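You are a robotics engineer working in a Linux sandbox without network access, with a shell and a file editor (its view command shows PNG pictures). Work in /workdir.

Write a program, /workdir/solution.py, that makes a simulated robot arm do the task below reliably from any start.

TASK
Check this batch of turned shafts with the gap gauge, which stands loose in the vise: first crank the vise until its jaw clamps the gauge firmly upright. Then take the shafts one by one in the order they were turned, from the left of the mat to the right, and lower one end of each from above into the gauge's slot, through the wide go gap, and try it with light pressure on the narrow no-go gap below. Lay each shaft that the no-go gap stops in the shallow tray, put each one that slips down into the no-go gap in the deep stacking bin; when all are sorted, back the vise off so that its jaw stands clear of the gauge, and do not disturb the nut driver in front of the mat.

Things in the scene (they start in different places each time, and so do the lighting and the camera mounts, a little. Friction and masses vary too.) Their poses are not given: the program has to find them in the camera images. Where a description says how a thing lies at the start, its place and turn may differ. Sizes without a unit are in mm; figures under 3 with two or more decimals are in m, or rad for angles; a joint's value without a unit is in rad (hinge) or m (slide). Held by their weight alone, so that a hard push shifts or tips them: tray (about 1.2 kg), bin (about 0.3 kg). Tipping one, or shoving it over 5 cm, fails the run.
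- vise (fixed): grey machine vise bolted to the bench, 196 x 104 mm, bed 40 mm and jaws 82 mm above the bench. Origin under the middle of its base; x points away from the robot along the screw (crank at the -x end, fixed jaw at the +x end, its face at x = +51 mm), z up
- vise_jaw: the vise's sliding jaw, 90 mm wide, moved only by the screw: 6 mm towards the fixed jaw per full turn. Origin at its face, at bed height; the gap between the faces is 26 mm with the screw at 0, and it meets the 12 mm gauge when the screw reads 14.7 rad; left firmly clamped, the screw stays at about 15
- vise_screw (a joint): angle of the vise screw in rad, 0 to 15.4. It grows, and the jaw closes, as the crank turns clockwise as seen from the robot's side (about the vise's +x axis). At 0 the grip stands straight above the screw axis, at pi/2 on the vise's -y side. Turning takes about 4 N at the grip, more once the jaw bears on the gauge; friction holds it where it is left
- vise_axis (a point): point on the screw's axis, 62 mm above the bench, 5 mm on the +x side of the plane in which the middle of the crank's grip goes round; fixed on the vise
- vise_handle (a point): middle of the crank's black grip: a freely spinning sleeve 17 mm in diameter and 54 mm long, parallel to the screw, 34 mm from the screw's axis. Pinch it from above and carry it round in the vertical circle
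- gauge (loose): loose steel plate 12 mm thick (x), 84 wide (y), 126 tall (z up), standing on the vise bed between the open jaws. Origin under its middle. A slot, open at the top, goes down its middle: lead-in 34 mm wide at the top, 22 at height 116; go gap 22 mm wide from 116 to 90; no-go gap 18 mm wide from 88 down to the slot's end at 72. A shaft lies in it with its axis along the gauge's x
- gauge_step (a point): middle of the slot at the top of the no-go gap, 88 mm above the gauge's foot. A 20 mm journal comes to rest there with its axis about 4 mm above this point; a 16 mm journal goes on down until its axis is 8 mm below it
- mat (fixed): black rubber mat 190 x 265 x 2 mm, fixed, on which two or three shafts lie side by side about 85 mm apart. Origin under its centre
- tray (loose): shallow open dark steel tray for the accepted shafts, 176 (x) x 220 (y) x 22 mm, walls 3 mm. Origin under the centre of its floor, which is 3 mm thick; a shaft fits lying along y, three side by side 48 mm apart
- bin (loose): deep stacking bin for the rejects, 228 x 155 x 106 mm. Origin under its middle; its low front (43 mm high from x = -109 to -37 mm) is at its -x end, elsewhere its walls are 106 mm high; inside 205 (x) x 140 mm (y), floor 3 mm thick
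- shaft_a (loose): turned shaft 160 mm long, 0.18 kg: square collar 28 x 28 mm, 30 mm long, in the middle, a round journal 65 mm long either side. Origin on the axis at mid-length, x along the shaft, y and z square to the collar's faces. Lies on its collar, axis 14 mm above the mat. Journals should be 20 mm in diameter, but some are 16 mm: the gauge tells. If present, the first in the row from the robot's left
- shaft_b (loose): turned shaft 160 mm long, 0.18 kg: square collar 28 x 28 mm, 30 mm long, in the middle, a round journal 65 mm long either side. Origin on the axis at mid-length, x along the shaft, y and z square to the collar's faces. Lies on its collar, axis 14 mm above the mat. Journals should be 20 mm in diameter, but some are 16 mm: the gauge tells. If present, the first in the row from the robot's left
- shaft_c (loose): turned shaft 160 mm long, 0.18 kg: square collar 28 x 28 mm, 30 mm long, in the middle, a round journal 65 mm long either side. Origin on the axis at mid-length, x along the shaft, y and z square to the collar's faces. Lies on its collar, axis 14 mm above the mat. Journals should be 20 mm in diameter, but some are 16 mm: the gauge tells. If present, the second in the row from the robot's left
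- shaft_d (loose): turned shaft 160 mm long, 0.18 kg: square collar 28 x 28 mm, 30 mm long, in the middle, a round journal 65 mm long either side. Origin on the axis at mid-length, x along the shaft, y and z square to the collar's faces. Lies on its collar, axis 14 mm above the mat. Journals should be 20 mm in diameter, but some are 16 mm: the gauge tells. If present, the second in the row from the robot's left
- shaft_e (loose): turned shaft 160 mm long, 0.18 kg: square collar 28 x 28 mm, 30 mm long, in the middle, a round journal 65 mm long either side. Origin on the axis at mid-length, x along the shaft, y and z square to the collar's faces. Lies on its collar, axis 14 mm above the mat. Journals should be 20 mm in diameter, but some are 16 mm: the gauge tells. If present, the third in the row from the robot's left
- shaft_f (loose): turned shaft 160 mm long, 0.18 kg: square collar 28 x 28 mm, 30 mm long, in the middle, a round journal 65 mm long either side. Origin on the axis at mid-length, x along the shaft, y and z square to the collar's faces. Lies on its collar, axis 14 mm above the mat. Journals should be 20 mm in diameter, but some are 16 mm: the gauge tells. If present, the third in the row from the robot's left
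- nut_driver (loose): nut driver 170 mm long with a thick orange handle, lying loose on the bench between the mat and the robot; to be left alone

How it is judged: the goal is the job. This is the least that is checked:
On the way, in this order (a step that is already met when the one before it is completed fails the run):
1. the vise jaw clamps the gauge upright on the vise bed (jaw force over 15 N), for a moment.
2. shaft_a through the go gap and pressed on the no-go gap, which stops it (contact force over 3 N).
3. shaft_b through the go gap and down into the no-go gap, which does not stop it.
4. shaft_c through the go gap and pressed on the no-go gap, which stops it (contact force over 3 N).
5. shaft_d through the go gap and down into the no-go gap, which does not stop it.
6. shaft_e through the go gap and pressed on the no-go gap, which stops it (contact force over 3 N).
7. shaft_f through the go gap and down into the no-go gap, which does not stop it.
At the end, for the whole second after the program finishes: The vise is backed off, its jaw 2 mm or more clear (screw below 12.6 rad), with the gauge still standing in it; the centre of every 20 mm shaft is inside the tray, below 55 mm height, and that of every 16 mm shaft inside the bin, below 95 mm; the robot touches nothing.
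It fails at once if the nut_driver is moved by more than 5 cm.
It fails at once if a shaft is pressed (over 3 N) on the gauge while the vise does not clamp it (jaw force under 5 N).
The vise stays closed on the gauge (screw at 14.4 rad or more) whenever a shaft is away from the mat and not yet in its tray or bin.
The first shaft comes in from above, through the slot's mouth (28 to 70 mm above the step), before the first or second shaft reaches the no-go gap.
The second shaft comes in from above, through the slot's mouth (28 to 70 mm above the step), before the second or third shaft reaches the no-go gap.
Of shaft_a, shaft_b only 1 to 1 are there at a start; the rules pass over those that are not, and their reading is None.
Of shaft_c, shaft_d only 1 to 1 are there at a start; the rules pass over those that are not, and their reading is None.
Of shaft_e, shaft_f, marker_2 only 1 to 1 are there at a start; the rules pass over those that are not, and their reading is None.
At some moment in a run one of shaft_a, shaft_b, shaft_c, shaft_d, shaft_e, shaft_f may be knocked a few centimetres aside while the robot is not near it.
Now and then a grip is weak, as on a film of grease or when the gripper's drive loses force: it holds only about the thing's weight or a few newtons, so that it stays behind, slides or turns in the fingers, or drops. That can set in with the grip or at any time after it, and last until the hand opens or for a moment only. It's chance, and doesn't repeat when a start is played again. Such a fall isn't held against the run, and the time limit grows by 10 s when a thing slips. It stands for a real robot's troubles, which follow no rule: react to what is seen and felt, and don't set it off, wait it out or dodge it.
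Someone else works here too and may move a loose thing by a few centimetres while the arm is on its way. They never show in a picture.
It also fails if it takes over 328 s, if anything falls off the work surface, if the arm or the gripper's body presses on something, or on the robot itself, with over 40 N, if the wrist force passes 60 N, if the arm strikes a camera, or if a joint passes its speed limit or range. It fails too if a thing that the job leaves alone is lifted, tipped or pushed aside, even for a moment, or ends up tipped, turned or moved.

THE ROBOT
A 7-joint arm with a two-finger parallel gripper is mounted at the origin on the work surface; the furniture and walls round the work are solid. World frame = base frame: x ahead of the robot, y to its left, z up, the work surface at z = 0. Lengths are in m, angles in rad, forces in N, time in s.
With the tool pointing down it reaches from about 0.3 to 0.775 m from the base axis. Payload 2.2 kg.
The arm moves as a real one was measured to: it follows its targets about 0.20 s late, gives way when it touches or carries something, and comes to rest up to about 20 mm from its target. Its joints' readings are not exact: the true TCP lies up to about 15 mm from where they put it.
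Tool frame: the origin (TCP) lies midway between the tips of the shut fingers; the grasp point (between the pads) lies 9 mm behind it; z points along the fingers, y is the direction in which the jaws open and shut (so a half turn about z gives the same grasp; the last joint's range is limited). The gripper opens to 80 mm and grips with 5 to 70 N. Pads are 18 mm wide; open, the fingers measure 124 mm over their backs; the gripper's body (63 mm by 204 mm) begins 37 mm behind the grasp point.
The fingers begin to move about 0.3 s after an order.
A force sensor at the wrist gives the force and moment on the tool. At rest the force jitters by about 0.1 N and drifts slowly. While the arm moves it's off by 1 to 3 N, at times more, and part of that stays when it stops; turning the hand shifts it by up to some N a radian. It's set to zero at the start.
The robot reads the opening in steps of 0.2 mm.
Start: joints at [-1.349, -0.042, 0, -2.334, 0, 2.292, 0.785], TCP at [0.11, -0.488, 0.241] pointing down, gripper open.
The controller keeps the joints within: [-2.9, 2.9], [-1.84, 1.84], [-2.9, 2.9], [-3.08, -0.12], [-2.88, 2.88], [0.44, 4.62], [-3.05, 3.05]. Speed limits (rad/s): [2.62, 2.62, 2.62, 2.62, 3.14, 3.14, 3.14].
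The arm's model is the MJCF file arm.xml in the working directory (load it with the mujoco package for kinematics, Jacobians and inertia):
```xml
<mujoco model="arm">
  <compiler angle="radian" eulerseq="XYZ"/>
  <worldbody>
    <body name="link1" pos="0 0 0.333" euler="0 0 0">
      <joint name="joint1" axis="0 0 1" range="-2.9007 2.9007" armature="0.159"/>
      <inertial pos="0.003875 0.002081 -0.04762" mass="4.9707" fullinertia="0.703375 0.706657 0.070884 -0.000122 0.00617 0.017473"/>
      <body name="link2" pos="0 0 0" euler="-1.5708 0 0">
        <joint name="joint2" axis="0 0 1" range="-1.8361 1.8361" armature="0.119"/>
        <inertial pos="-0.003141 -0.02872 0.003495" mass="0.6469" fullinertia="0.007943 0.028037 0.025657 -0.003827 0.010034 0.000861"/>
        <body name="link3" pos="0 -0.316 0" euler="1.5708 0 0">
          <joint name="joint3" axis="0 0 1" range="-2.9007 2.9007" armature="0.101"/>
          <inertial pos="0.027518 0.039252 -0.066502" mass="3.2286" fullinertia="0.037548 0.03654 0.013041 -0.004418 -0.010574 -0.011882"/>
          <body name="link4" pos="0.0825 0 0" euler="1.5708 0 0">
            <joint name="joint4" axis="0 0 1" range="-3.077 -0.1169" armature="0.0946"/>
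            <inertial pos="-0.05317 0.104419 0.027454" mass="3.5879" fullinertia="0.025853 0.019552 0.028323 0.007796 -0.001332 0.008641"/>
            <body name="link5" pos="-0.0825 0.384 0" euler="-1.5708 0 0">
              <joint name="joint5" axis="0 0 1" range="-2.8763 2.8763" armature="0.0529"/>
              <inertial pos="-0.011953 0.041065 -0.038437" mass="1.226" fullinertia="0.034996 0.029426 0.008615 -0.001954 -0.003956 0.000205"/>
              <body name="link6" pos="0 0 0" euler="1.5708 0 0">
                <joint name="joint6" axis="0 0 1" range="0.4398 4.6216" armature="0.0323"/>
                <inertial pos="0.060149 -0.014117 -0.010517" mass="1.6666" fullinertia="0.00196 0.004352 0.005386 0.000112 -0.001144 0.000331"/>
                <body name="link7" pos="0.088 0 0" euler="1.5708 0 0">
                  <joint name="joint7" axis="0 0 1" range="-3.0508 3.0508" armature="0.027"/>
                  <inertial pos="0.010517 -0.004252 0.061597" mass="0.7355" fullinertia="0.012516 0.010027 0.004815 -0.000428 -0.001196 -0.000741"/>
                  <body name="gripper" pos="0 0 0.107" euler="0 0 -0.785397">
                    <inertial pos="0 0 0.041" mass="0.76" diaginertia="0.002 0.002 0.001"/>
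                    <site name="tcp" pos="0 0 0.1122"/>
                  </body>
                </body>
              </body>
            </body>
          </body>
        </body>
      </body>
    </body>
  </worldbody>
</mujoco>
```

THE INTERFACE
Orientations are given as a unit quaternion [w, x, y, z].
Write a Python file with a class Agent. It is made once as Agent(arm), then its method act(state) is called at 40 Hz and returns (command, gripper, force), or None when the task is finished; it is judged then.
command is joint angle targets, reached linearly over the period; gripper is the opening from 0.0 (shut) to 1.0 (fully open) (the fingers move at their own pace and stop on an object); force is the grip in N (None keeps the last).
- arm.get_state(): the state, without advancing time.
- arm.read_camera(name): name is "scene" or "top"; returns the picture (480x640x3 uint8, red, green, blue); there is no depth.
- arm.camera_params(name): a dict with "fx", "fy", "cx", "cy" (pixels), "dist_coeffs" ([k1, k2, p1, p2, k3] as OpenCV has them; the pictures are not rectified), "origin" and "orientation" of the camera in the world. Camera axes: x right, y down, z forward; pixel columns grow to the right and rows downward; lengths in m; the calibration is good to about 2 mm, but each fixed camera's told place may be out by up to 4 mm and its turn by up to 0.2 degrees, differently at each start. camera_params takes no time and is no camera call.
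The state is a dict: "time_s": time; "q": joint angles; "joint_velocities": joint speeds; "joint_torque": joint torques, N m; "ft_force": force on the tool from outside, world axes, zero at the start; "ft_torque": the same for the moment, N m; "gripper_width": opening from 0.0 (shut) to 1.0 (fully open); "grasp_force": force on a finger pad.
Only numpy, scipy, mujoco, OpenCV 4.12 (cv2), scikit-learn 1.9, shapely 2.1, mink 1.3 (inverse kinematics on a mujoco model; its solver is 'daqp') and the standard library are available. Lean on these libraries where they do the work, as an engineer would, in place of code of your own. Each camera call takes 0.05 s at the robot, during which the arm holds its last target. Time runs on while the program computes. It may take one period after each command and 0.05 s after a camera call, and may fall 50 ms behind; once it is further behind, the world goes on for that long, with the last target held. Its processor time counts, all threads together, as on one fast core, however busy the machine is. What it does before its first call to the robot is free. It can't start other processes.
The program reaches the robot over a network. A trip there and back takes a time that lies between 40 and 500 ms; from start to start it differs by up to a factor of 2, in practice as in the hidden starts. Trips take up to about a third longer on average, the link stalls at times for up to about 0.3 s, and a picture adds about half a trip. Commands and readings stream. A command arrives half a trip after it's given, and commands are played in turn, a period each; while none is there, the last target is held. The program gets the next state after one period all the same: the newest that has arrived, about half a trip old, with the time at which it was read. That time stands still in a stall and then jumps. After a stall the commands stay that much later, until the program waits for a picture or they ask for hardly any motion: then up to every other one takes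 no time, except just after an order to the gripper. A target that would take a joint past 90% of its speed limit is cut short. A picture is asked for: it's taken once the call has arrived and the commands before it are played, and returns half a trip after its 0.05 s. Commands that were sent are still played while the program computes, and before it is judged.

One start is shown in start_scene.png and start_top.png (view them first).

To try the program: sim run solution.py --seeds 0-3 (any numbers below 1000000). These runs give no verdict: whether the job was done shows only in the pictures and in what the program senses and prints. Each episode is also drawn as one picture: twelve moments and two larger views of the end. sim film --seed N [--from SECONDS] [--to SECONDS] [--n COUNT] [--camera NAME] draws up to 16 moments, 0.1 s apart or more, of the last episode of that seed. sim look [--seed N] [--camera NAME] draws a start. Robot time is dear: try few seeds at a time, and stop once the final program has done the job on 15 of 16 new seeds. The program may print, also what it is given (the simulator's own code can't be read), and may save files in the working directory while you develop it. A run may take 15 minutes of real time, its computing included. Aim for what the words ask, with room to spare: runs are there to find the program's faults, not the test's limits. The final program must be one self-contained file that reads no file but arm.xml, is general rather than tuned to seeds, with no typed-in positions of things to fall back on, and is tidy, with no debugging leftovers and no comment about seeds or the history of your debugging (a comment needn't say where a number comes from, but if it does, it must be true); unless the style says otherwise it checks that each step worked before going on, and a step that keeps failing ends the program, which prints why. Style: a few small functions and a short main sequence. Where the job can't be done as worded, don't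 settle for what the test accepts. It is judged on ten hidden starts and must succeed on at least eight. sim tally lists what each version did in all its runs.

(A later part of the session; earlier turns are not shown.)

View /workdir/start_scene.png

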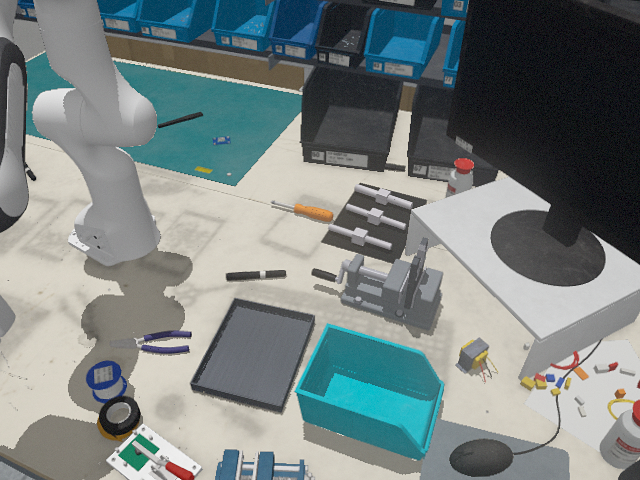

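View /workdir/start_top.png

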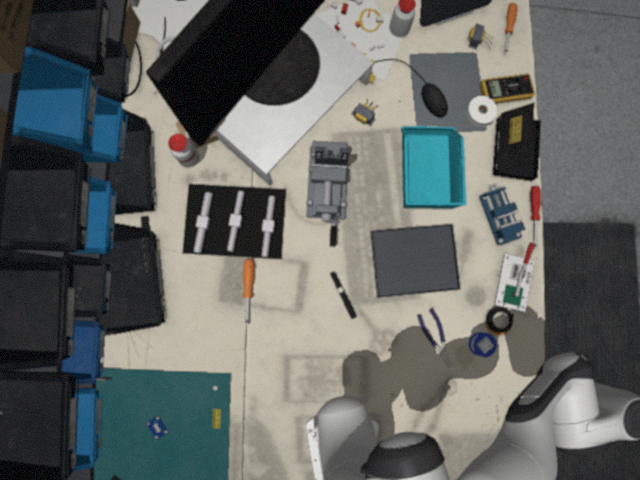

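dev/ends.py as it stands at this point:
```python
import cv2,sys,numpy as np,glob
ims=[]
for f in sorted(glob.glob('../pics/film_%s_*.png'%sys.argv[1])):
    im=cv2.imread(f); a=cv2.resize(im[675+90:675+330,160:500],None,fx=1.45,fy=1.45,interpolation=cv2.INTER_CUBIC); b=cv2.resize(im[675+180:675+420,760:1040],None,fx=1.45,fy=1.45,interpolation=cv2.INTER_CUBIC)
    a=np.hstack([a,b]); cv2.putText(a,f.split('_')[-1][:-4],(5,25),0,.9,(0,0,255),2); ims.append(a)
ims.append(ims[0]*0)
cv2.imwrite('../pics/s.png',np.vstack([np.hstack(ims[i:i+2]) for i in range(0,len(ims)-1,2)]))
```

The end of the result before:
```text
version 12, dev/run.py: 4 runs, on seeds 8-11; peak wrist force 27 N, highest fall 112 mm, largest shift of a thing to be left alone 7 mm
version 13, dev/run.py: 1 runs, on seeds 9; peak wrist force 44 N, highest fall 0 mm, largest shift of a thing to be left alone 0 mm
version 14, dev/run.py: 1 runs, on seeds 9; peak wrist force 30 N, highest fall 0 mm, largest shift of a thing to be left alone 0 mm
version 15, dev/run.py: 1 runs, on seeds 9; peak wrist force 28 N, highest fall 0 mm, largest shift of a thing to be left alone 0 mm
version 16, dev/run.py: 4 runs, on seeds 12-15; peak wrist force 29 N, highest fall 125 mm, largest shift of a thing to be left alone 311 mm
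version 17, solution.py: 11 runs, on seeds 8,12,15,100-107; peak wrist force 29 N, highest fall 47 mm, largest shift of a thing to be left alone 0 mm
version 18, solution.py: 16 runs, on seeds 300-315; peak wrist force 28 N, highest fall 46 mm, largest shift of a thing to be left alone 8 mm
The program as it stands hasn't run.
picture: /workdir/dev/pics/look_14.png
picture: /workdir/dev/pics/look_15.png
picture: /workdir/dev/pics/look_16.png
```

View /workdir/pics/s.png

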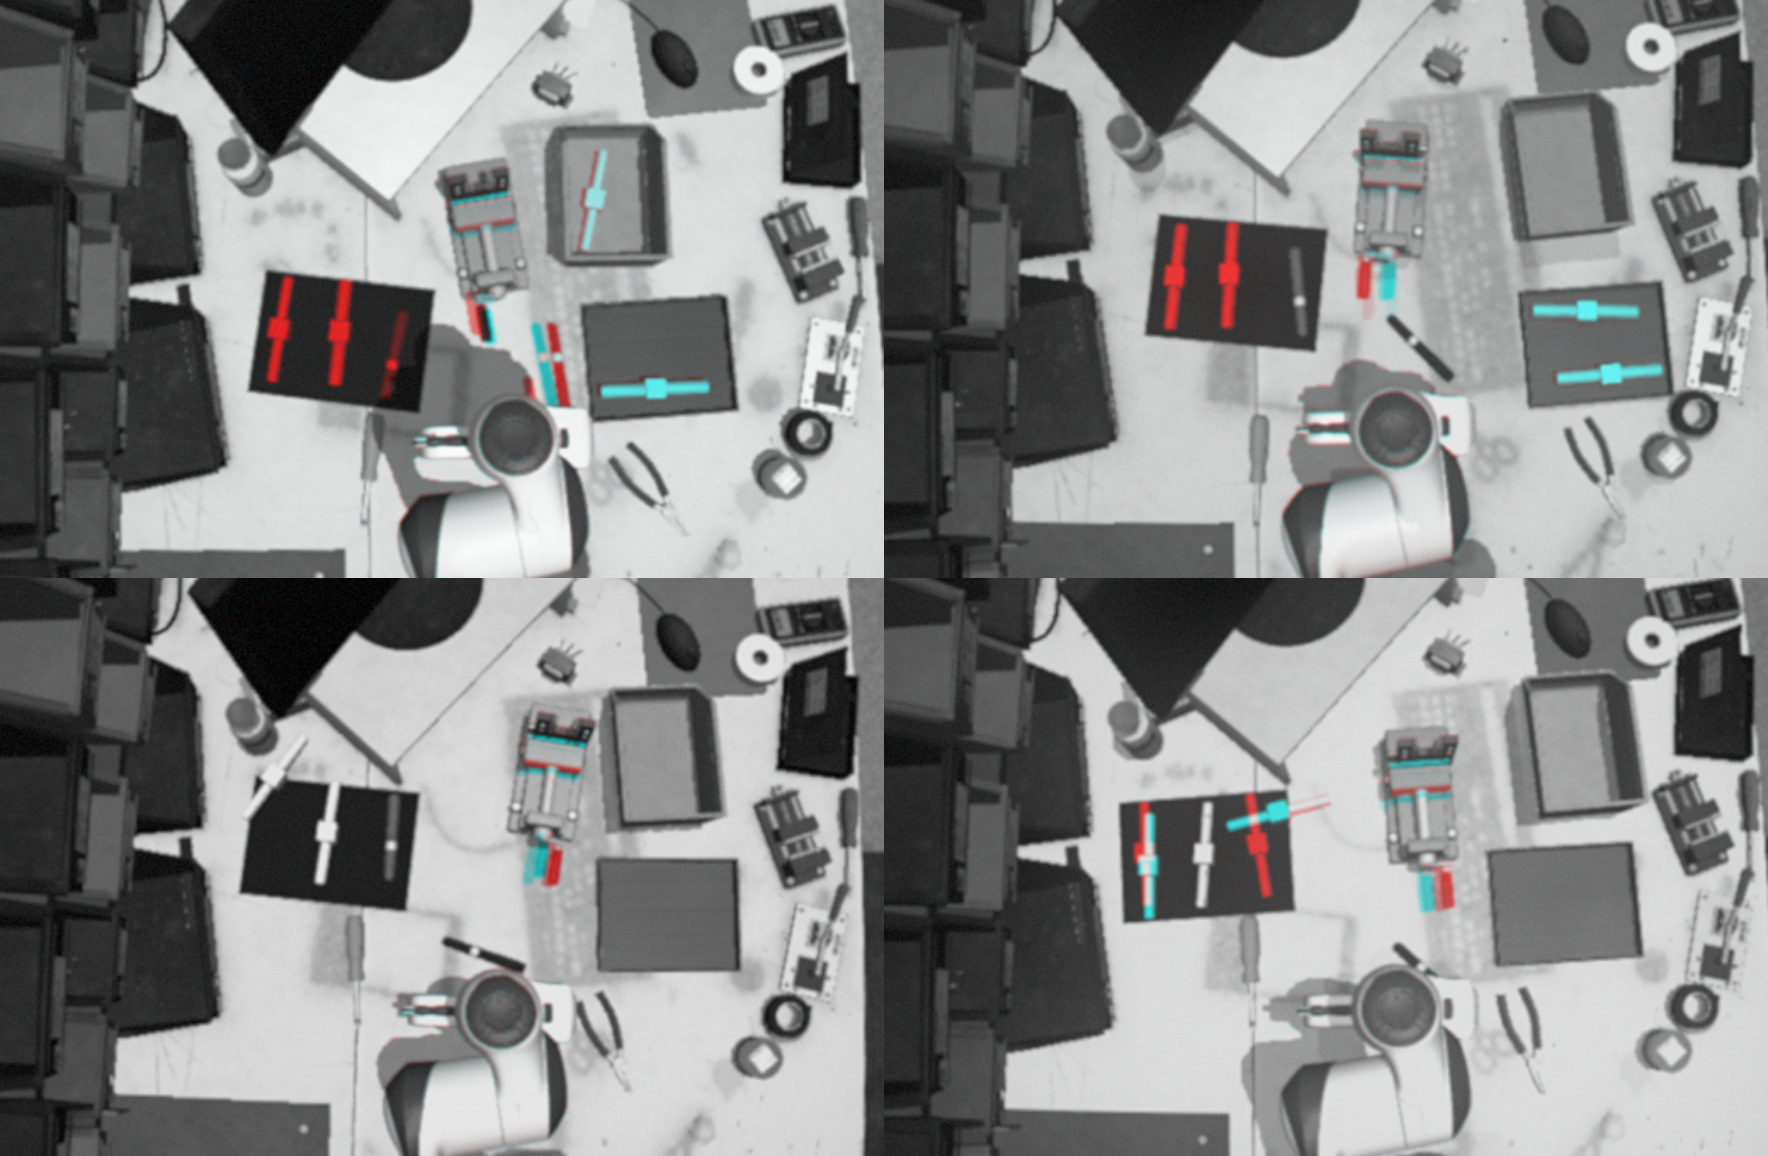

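```bash
cd /workdir/dev; ls -tr pics/look_* | tail -17 | tr '\n' ' '; cat > chk.py <<'E'
import cv2,glob,numpy as np,re,os
looks=sorted(glob.glob('pics/look_*'),key=os.path.getmtime)[-16:]
txt=open('final2.txt').read()+open('final3.txt').read()
ims=[]
for s,f in zip(range(300,316),looks):
    a=cv2.imread(f); e=cv2.imread(glob.glob('../pics/film_*_%d.png'%s)[0])[675:,:600]
    g=cv2.cvtColor(a,cv2.COLOR_BGR2GRAY).astype(np.float32); k=a.shape[1]/640
    b=cv2.cvtColor(cv2.resize(e,a.shape[1::-1],interpolation=cv2.INTER_CUBIC),cv2.COLOR_BGR2GRAY).astype(np.float32)
    d=np.dstack([b,b,g]).astype(np.uint8); ims.append(cv2.resize(d[int(150*k):int(350*k),int(160*k):int(480*k)],(480,300))); cv2.putText(ims[-1],str(s),(5,20),0,.7,(0,255,255),2)
    dark=cv2.morphologyEx(np.uint8(g<80),cv2.MORPH_CLOSE,np.ones((int(15*k),)*2)); 
    mn=a.min(2).astype(np.float32); roi=np.zeros_like(dark); roi[int(150*k):int(300*k),int(175*k):int(330*k)]=1
    n,l,st,c=cv2.connectedComponentsWithStats(np.uint8((mn>100)&(dark>0)&(roi>0))); W=[]
    for i in sorted(range(1,n),key=lambda i:c[i,0]):
        if st[i,4]>200*k*k:
            P=np.argwhere(l==i)[:,::-1].astype(float); m=P.mean(0); u=np.linalg.svd(P-m,full_matrices=False)[2]
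            T=np.r_[-24:-11,12:25]*k; V=np.arange(-8,8.1,.25)*k; G=(m+T[:,None,None]*u[0]+V[None,:,None]*u[1]).astype(np.float32)
            pr=cv2.remap(mn,G,None,cv2.INTER_LINEAR).mean(0); lo=pr.min(); W.append('%.1f'%((pr-lo>(pr.max()-lo)*.4).sum()*.25))
    v=re.findall('accepted|rejected',txt.split('seed %d:'%s)[1].split('\nseed ')[0]); print(s,W,v)
cv2.imwrite('../pics/s.png',np.vstack([np.hstack(ims[i:i+4]) for i in range(0,16,4)]))
E
python chk.py; cd ..; md5sum solution.py; sim tally | tail -2
```

View /workdir/pics/s.png

```text
pics/look_1.png pics/look_2.png pics/look_3.png pics/look_4.png pics/look_5.png pics/look_6.png pics/look_7.png pics/look_8.png pics/look_9.png pics/look_10.png pics/look_11.png pics/look_12.png pics/look_13.png pics/look_14.png pics/look_15.png pics/look_16.png 300 ['6.2', '7.5', '6.2'] ['rejected', 'accepted', 'rejected']
301 ['7.5', '8.0', '6.8'] ['accepted', 'accepted', 'rejected']
302 ['6.2', '6.2', '7.8'] ['rejected', 'rejected', 'accepted']
303 ['6.5', '6.5', '6.8'] ['rejected', 'rejected', 'rejected']
304 ['6.0', '5.8'] ['rejected', 'rejected']
305 ['6.5', '6.5', '8.0'] ['rejected', 'rejected', 'accepted']
306 ['6.0', '6.0', '7.5'] ['rejected', 'rejected', 'accepted']
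307 ['7.2', '6.0'] ['accepted', 'rejected']
308 ['7.8', '6.2', '7.8'] ['accepted', 'rejected', 'accepted']
309 ['6.2', '6.2', '6.5'] ['rejected', 'rejected', 'rejected']
310 ['5.2', '6.8', '8.0', '7.0'] ['rejected', 'accepted', 'rejected']
311 ['6.2', '6.2', '7.5'] ['rejected', 'rejected', 'accepted']
312 ['6.5', '6.5', '8.0'] ['rejected', 'rejected', 'accepted']
313 ['7.2', '6.0', '6.2'] ['accepted', 'rejected', 'rejected']
314 ['5.8', '7.2', '7.5'] ['rejected', 'accepted', 'accepted']
315 ['6.2', '6.2'] []
6278c5e849155f2a22b0fa373e084939  solution.py
version 17, solution.py: 11 runs, on seeds 8,12,15,100-107; peak wrist force 29 N, highest fall 47 mm, largest shift of a thing to be left alone 0 mm
version 18, solution.py as it stands: 16 runs, on seeds 300-315; peak wrist force 28 N, highest fall 46 mm, largest shift of a thing to be left alone 8 mm
```

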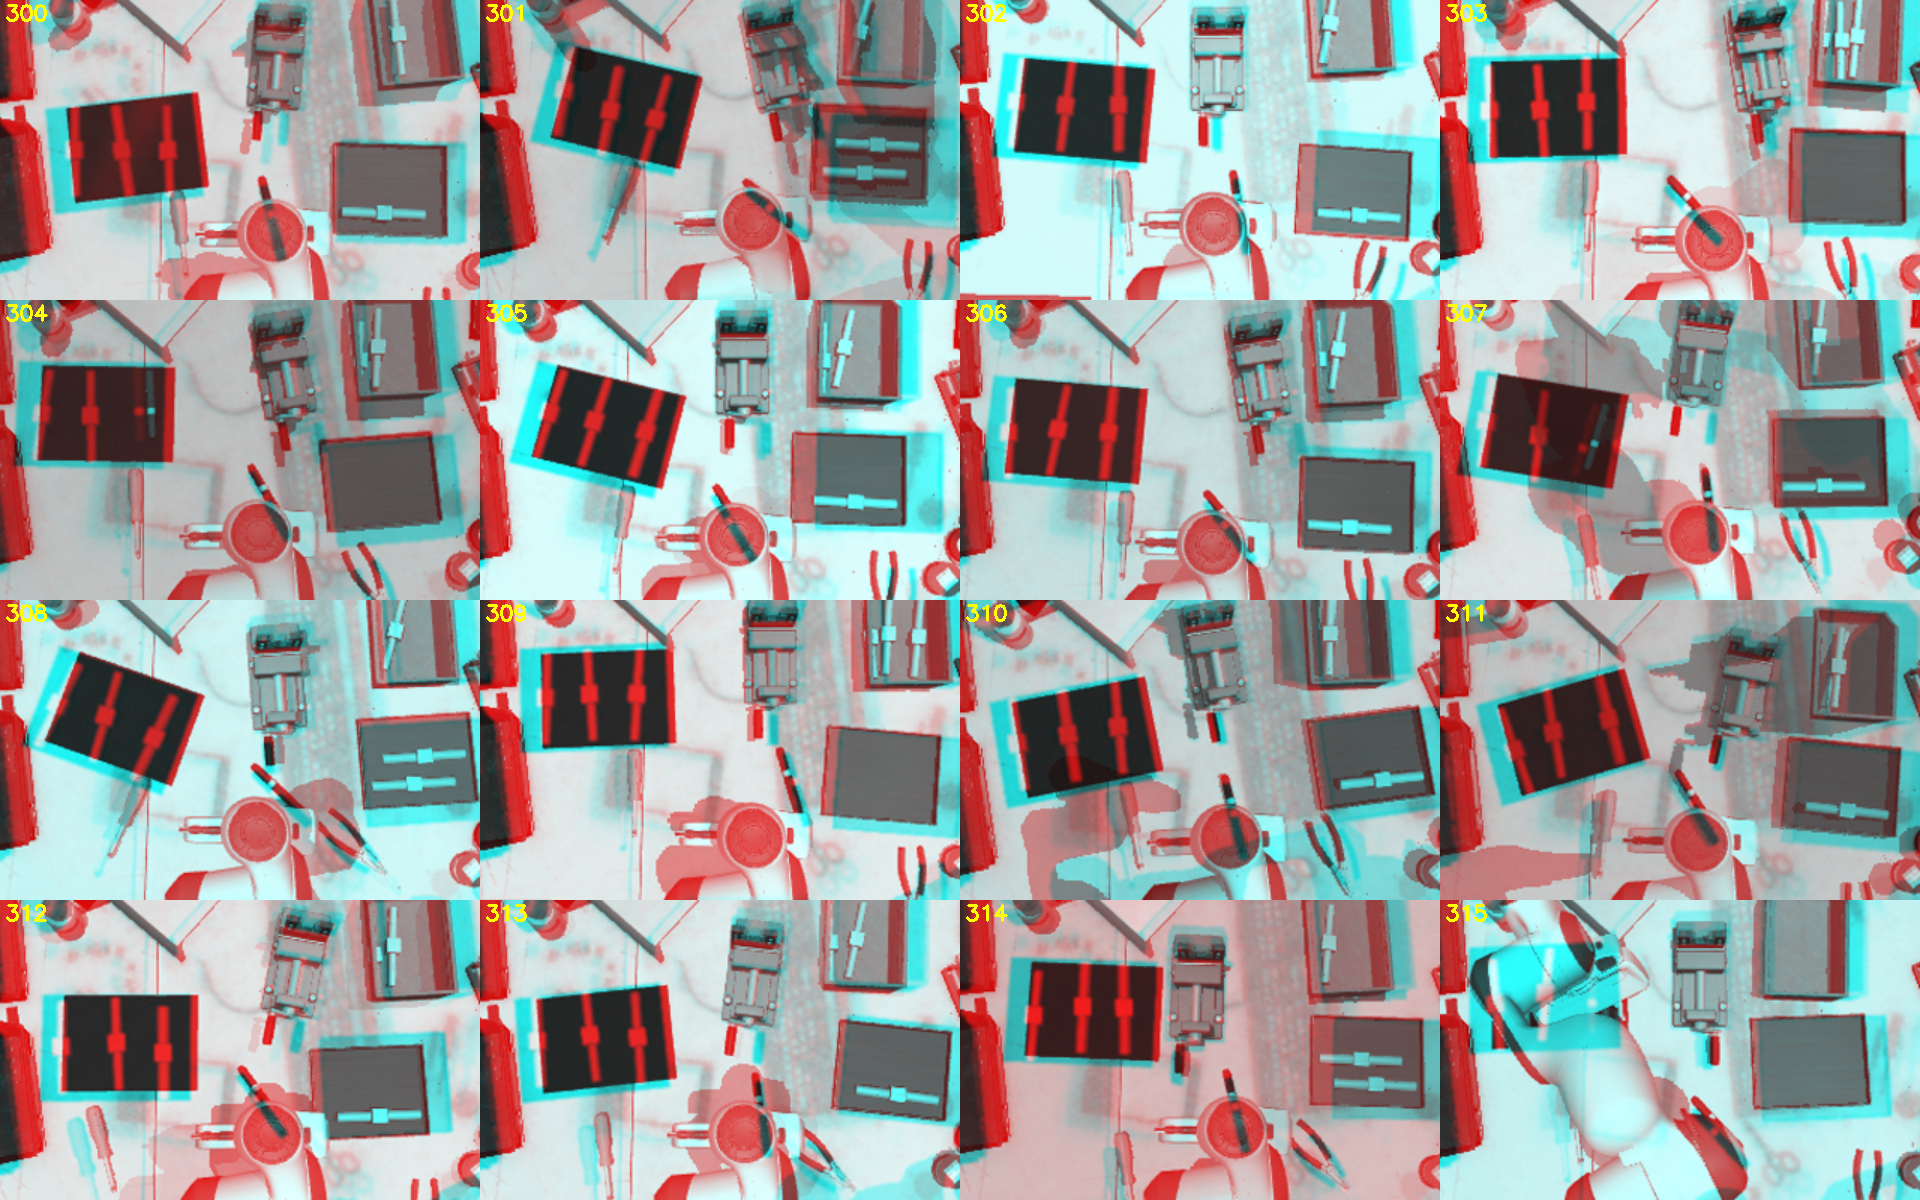

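```bash
cd /workdir/dev; for s in $(seq 300 314); do sim film --seed $s --camera top --n 2; done | tail -1; sim film --seed 315 --camera top --from 0 --to 100 --n 2;  python - <<'E'
import cv2,glob,numpy as np
ims=[]
for s in range(300,316):
    im=cv2.imread(sorted(glob.glob('pics/part_*_%d.png'%s))[-1],0); h,w=im.shape
    a,b=im[:,:w//2],im[:,w//2:]; k=a.shape[1]/640
    d=np.dstack([b,b,a])[int(150*k):int(370*k),int(170*k):int(500*k)]; d=cv2.resize(d,(480,320),interpolation=cv2.INTER_CUBIC); cv2.putText(d,str(s),(5,20),0,.7,(0,255,255),2); ims.append(d)
print(im.shape)
cv2.imwrite('../pics/s.png',np.vstack([np.hstack(ims[i:i+4]) for i in range(0,16,4)]))
E
```

View /workdir/pics/s.png

```text
picture: /workdir/dev/pics/part_15_314.png
picture: /workdir/dev/pics/part_16_315.png
(450, 1200)
```

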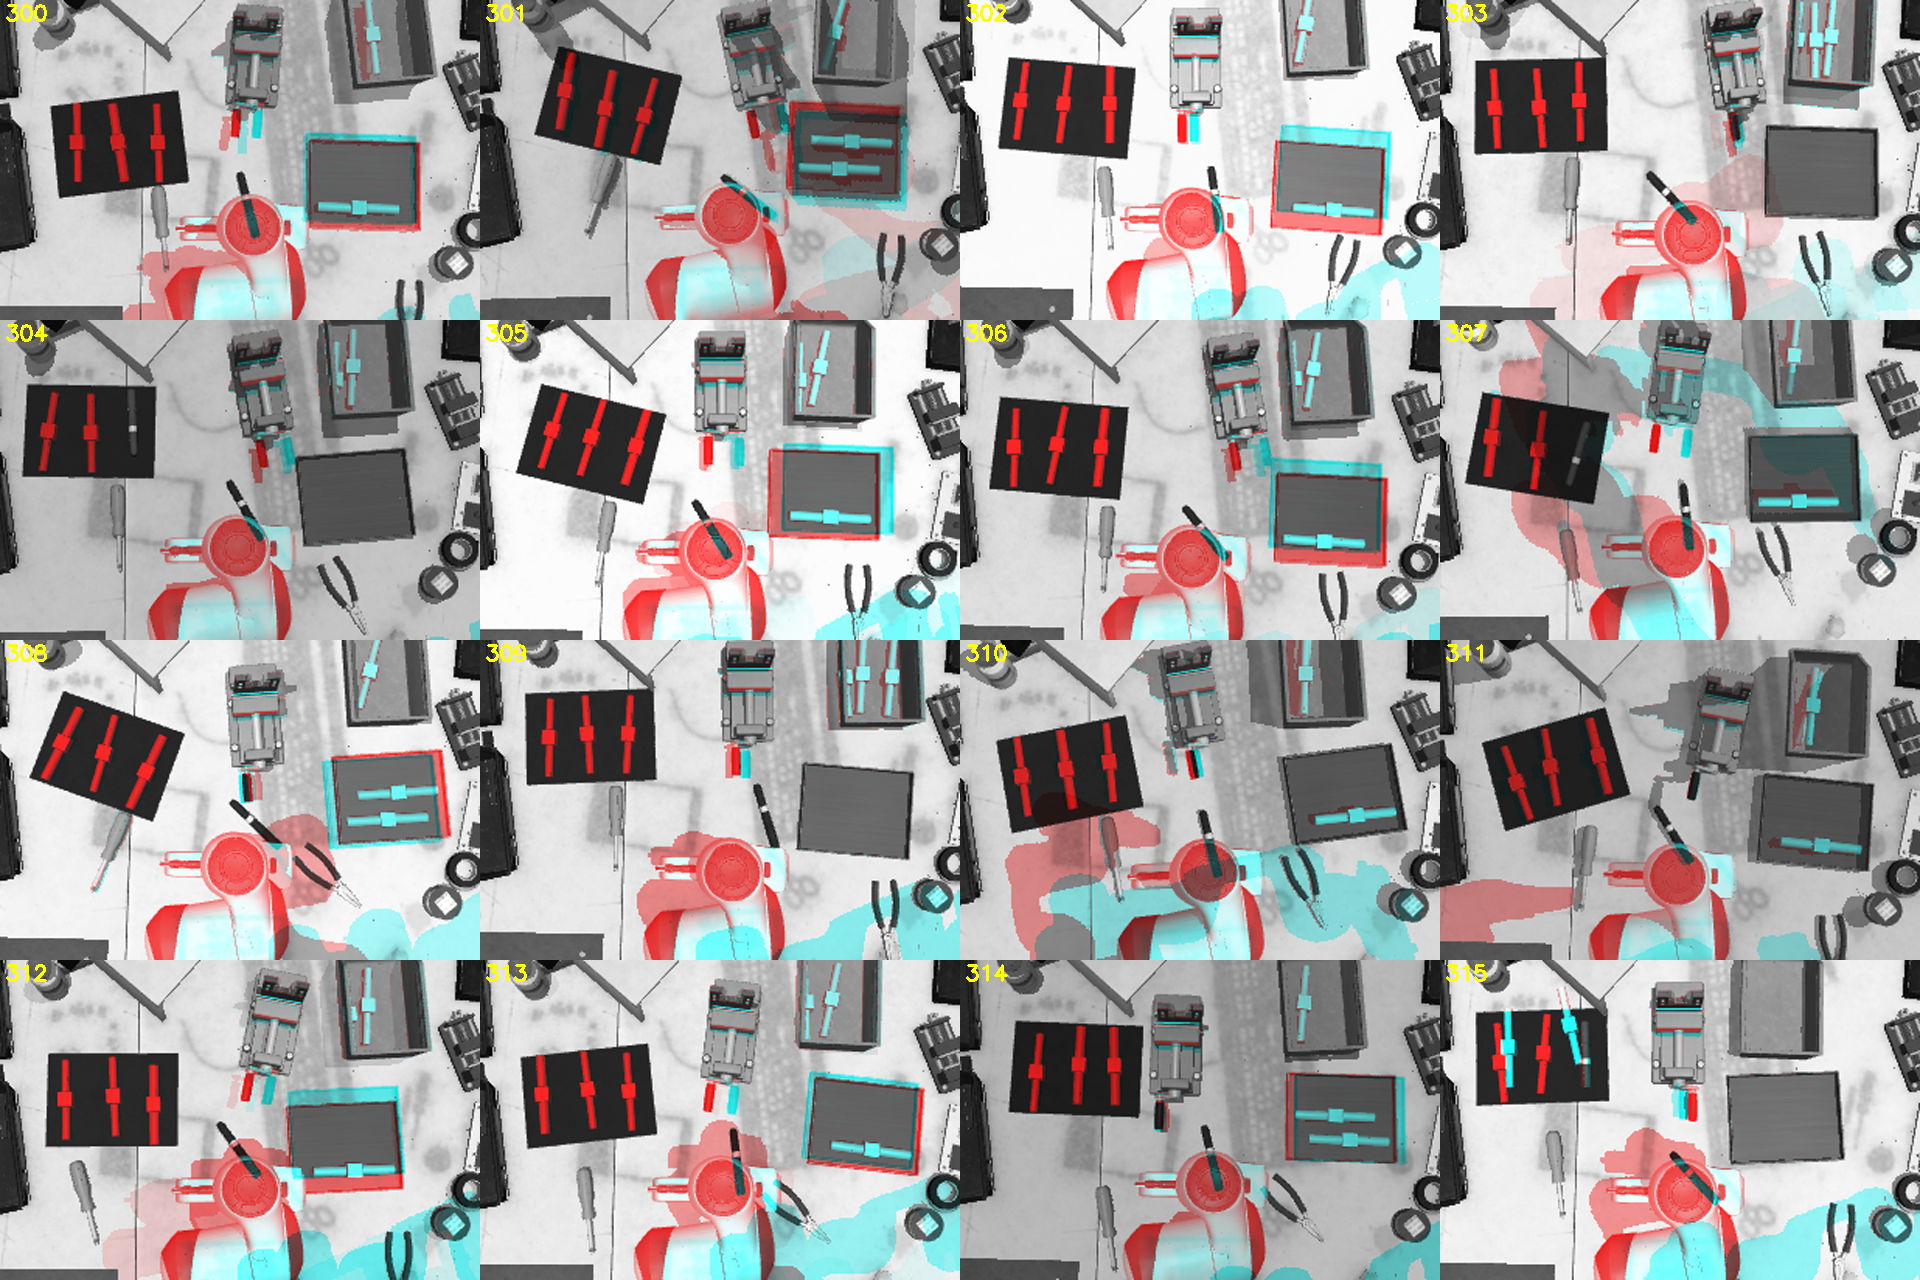

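```bash
cd /workdir/dev; python - <<'E'
import subprocess,cv2,numpy as np
ims=[]
for s,a,b in ((308,0,45.6),(308,45.6,47.5),(308,47.5,196),(315,0,67.4),(315,67.4,70)):
    f=subprocess.run(f'sim film --seed {s} --camera top --from {a} --to {b} --n 2',shell=True,capture_output=True,text=True).stdout.split()[-1]
    im=cv2.imread(f,0); A,B=im[:,:600],im[:,600:]
    d=cv2.resize(np.dstack([B,B,A])[150:340,170:300],None,fx=2.8,fy=2.8,interpolation=cv2.INTER_CUBIC); cv2.putText(d,f'{s} {a}-{b}',(5,20),0,.7,(0,200,255),2); ims.append(d)
cv2.imwrite('../pics/s.png',np.hstack(ims))
E
```

View /workdir/pics/s.png

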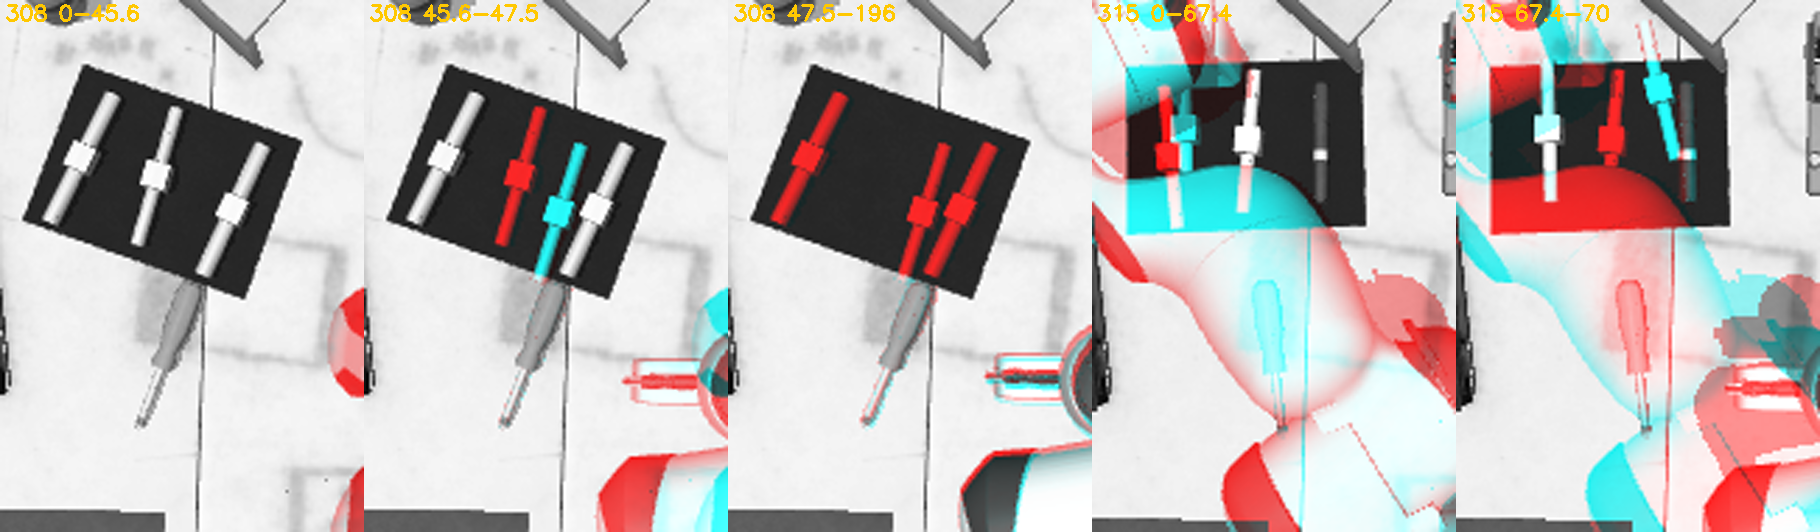

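```bash
cd /workdir/dev; python - <<'E'
import subprocess,cv2,numpy as np
ims=[]
for s,a,b in ((308,47.5,49),(308,49,66),(308,66,82),(308,82,125),(308,125,196)):
    f=subprocess.run(f'sim film --seed {s} --camera top --from {a} --to {b} --n 2',shell=True,capture_output=True,text=True).stdout.split()[-1]
    im=cv2.imread(f,0); A,B=im[:,:600],im[:,600:]
    d=cv2.resize(np.dstack([B,B,A])[150:340,170:300],None,fx=2.8,fy=2.8,interpolation=cv2.INTER_CUBIC); cv2.putText(d,f'{s} {a}-{b}',(5,20),0,.7,(0,200,255),2); ims.append(d)
cv2.imwrite('../pics/s.png',np.hstack(ims))
E
```

View /workdir/pics/s.png

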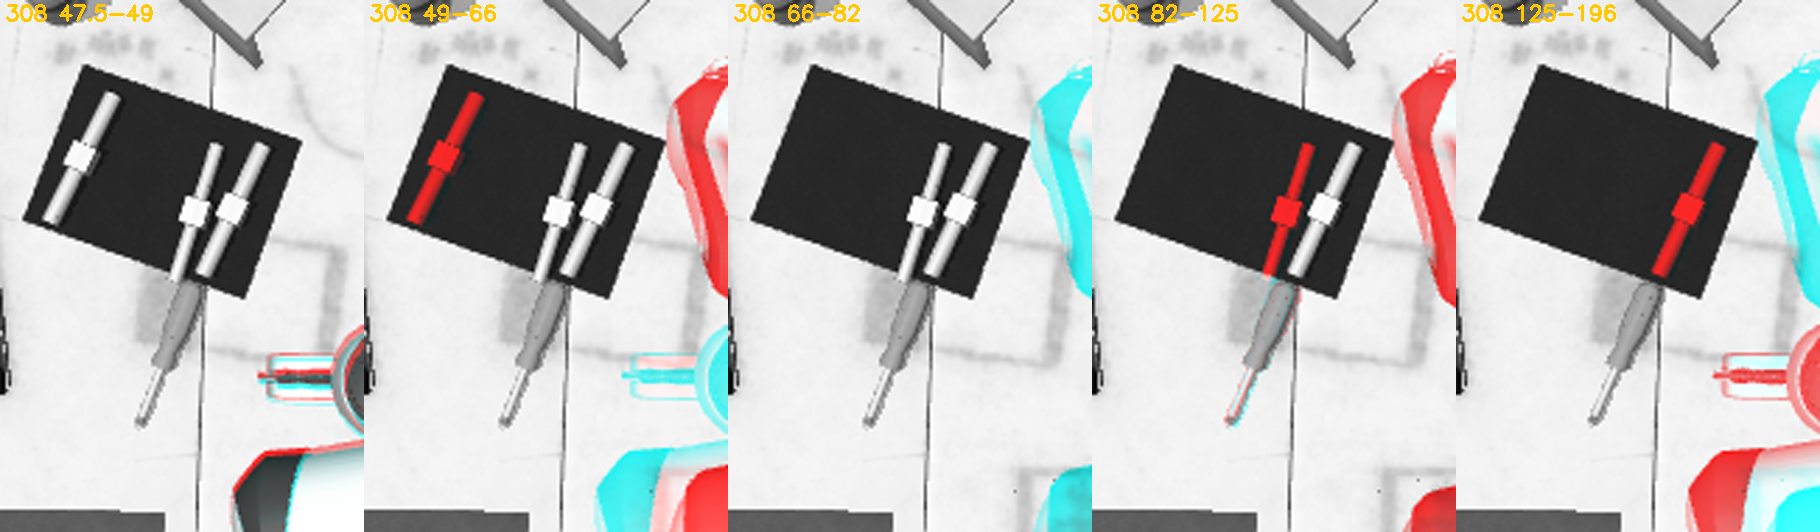

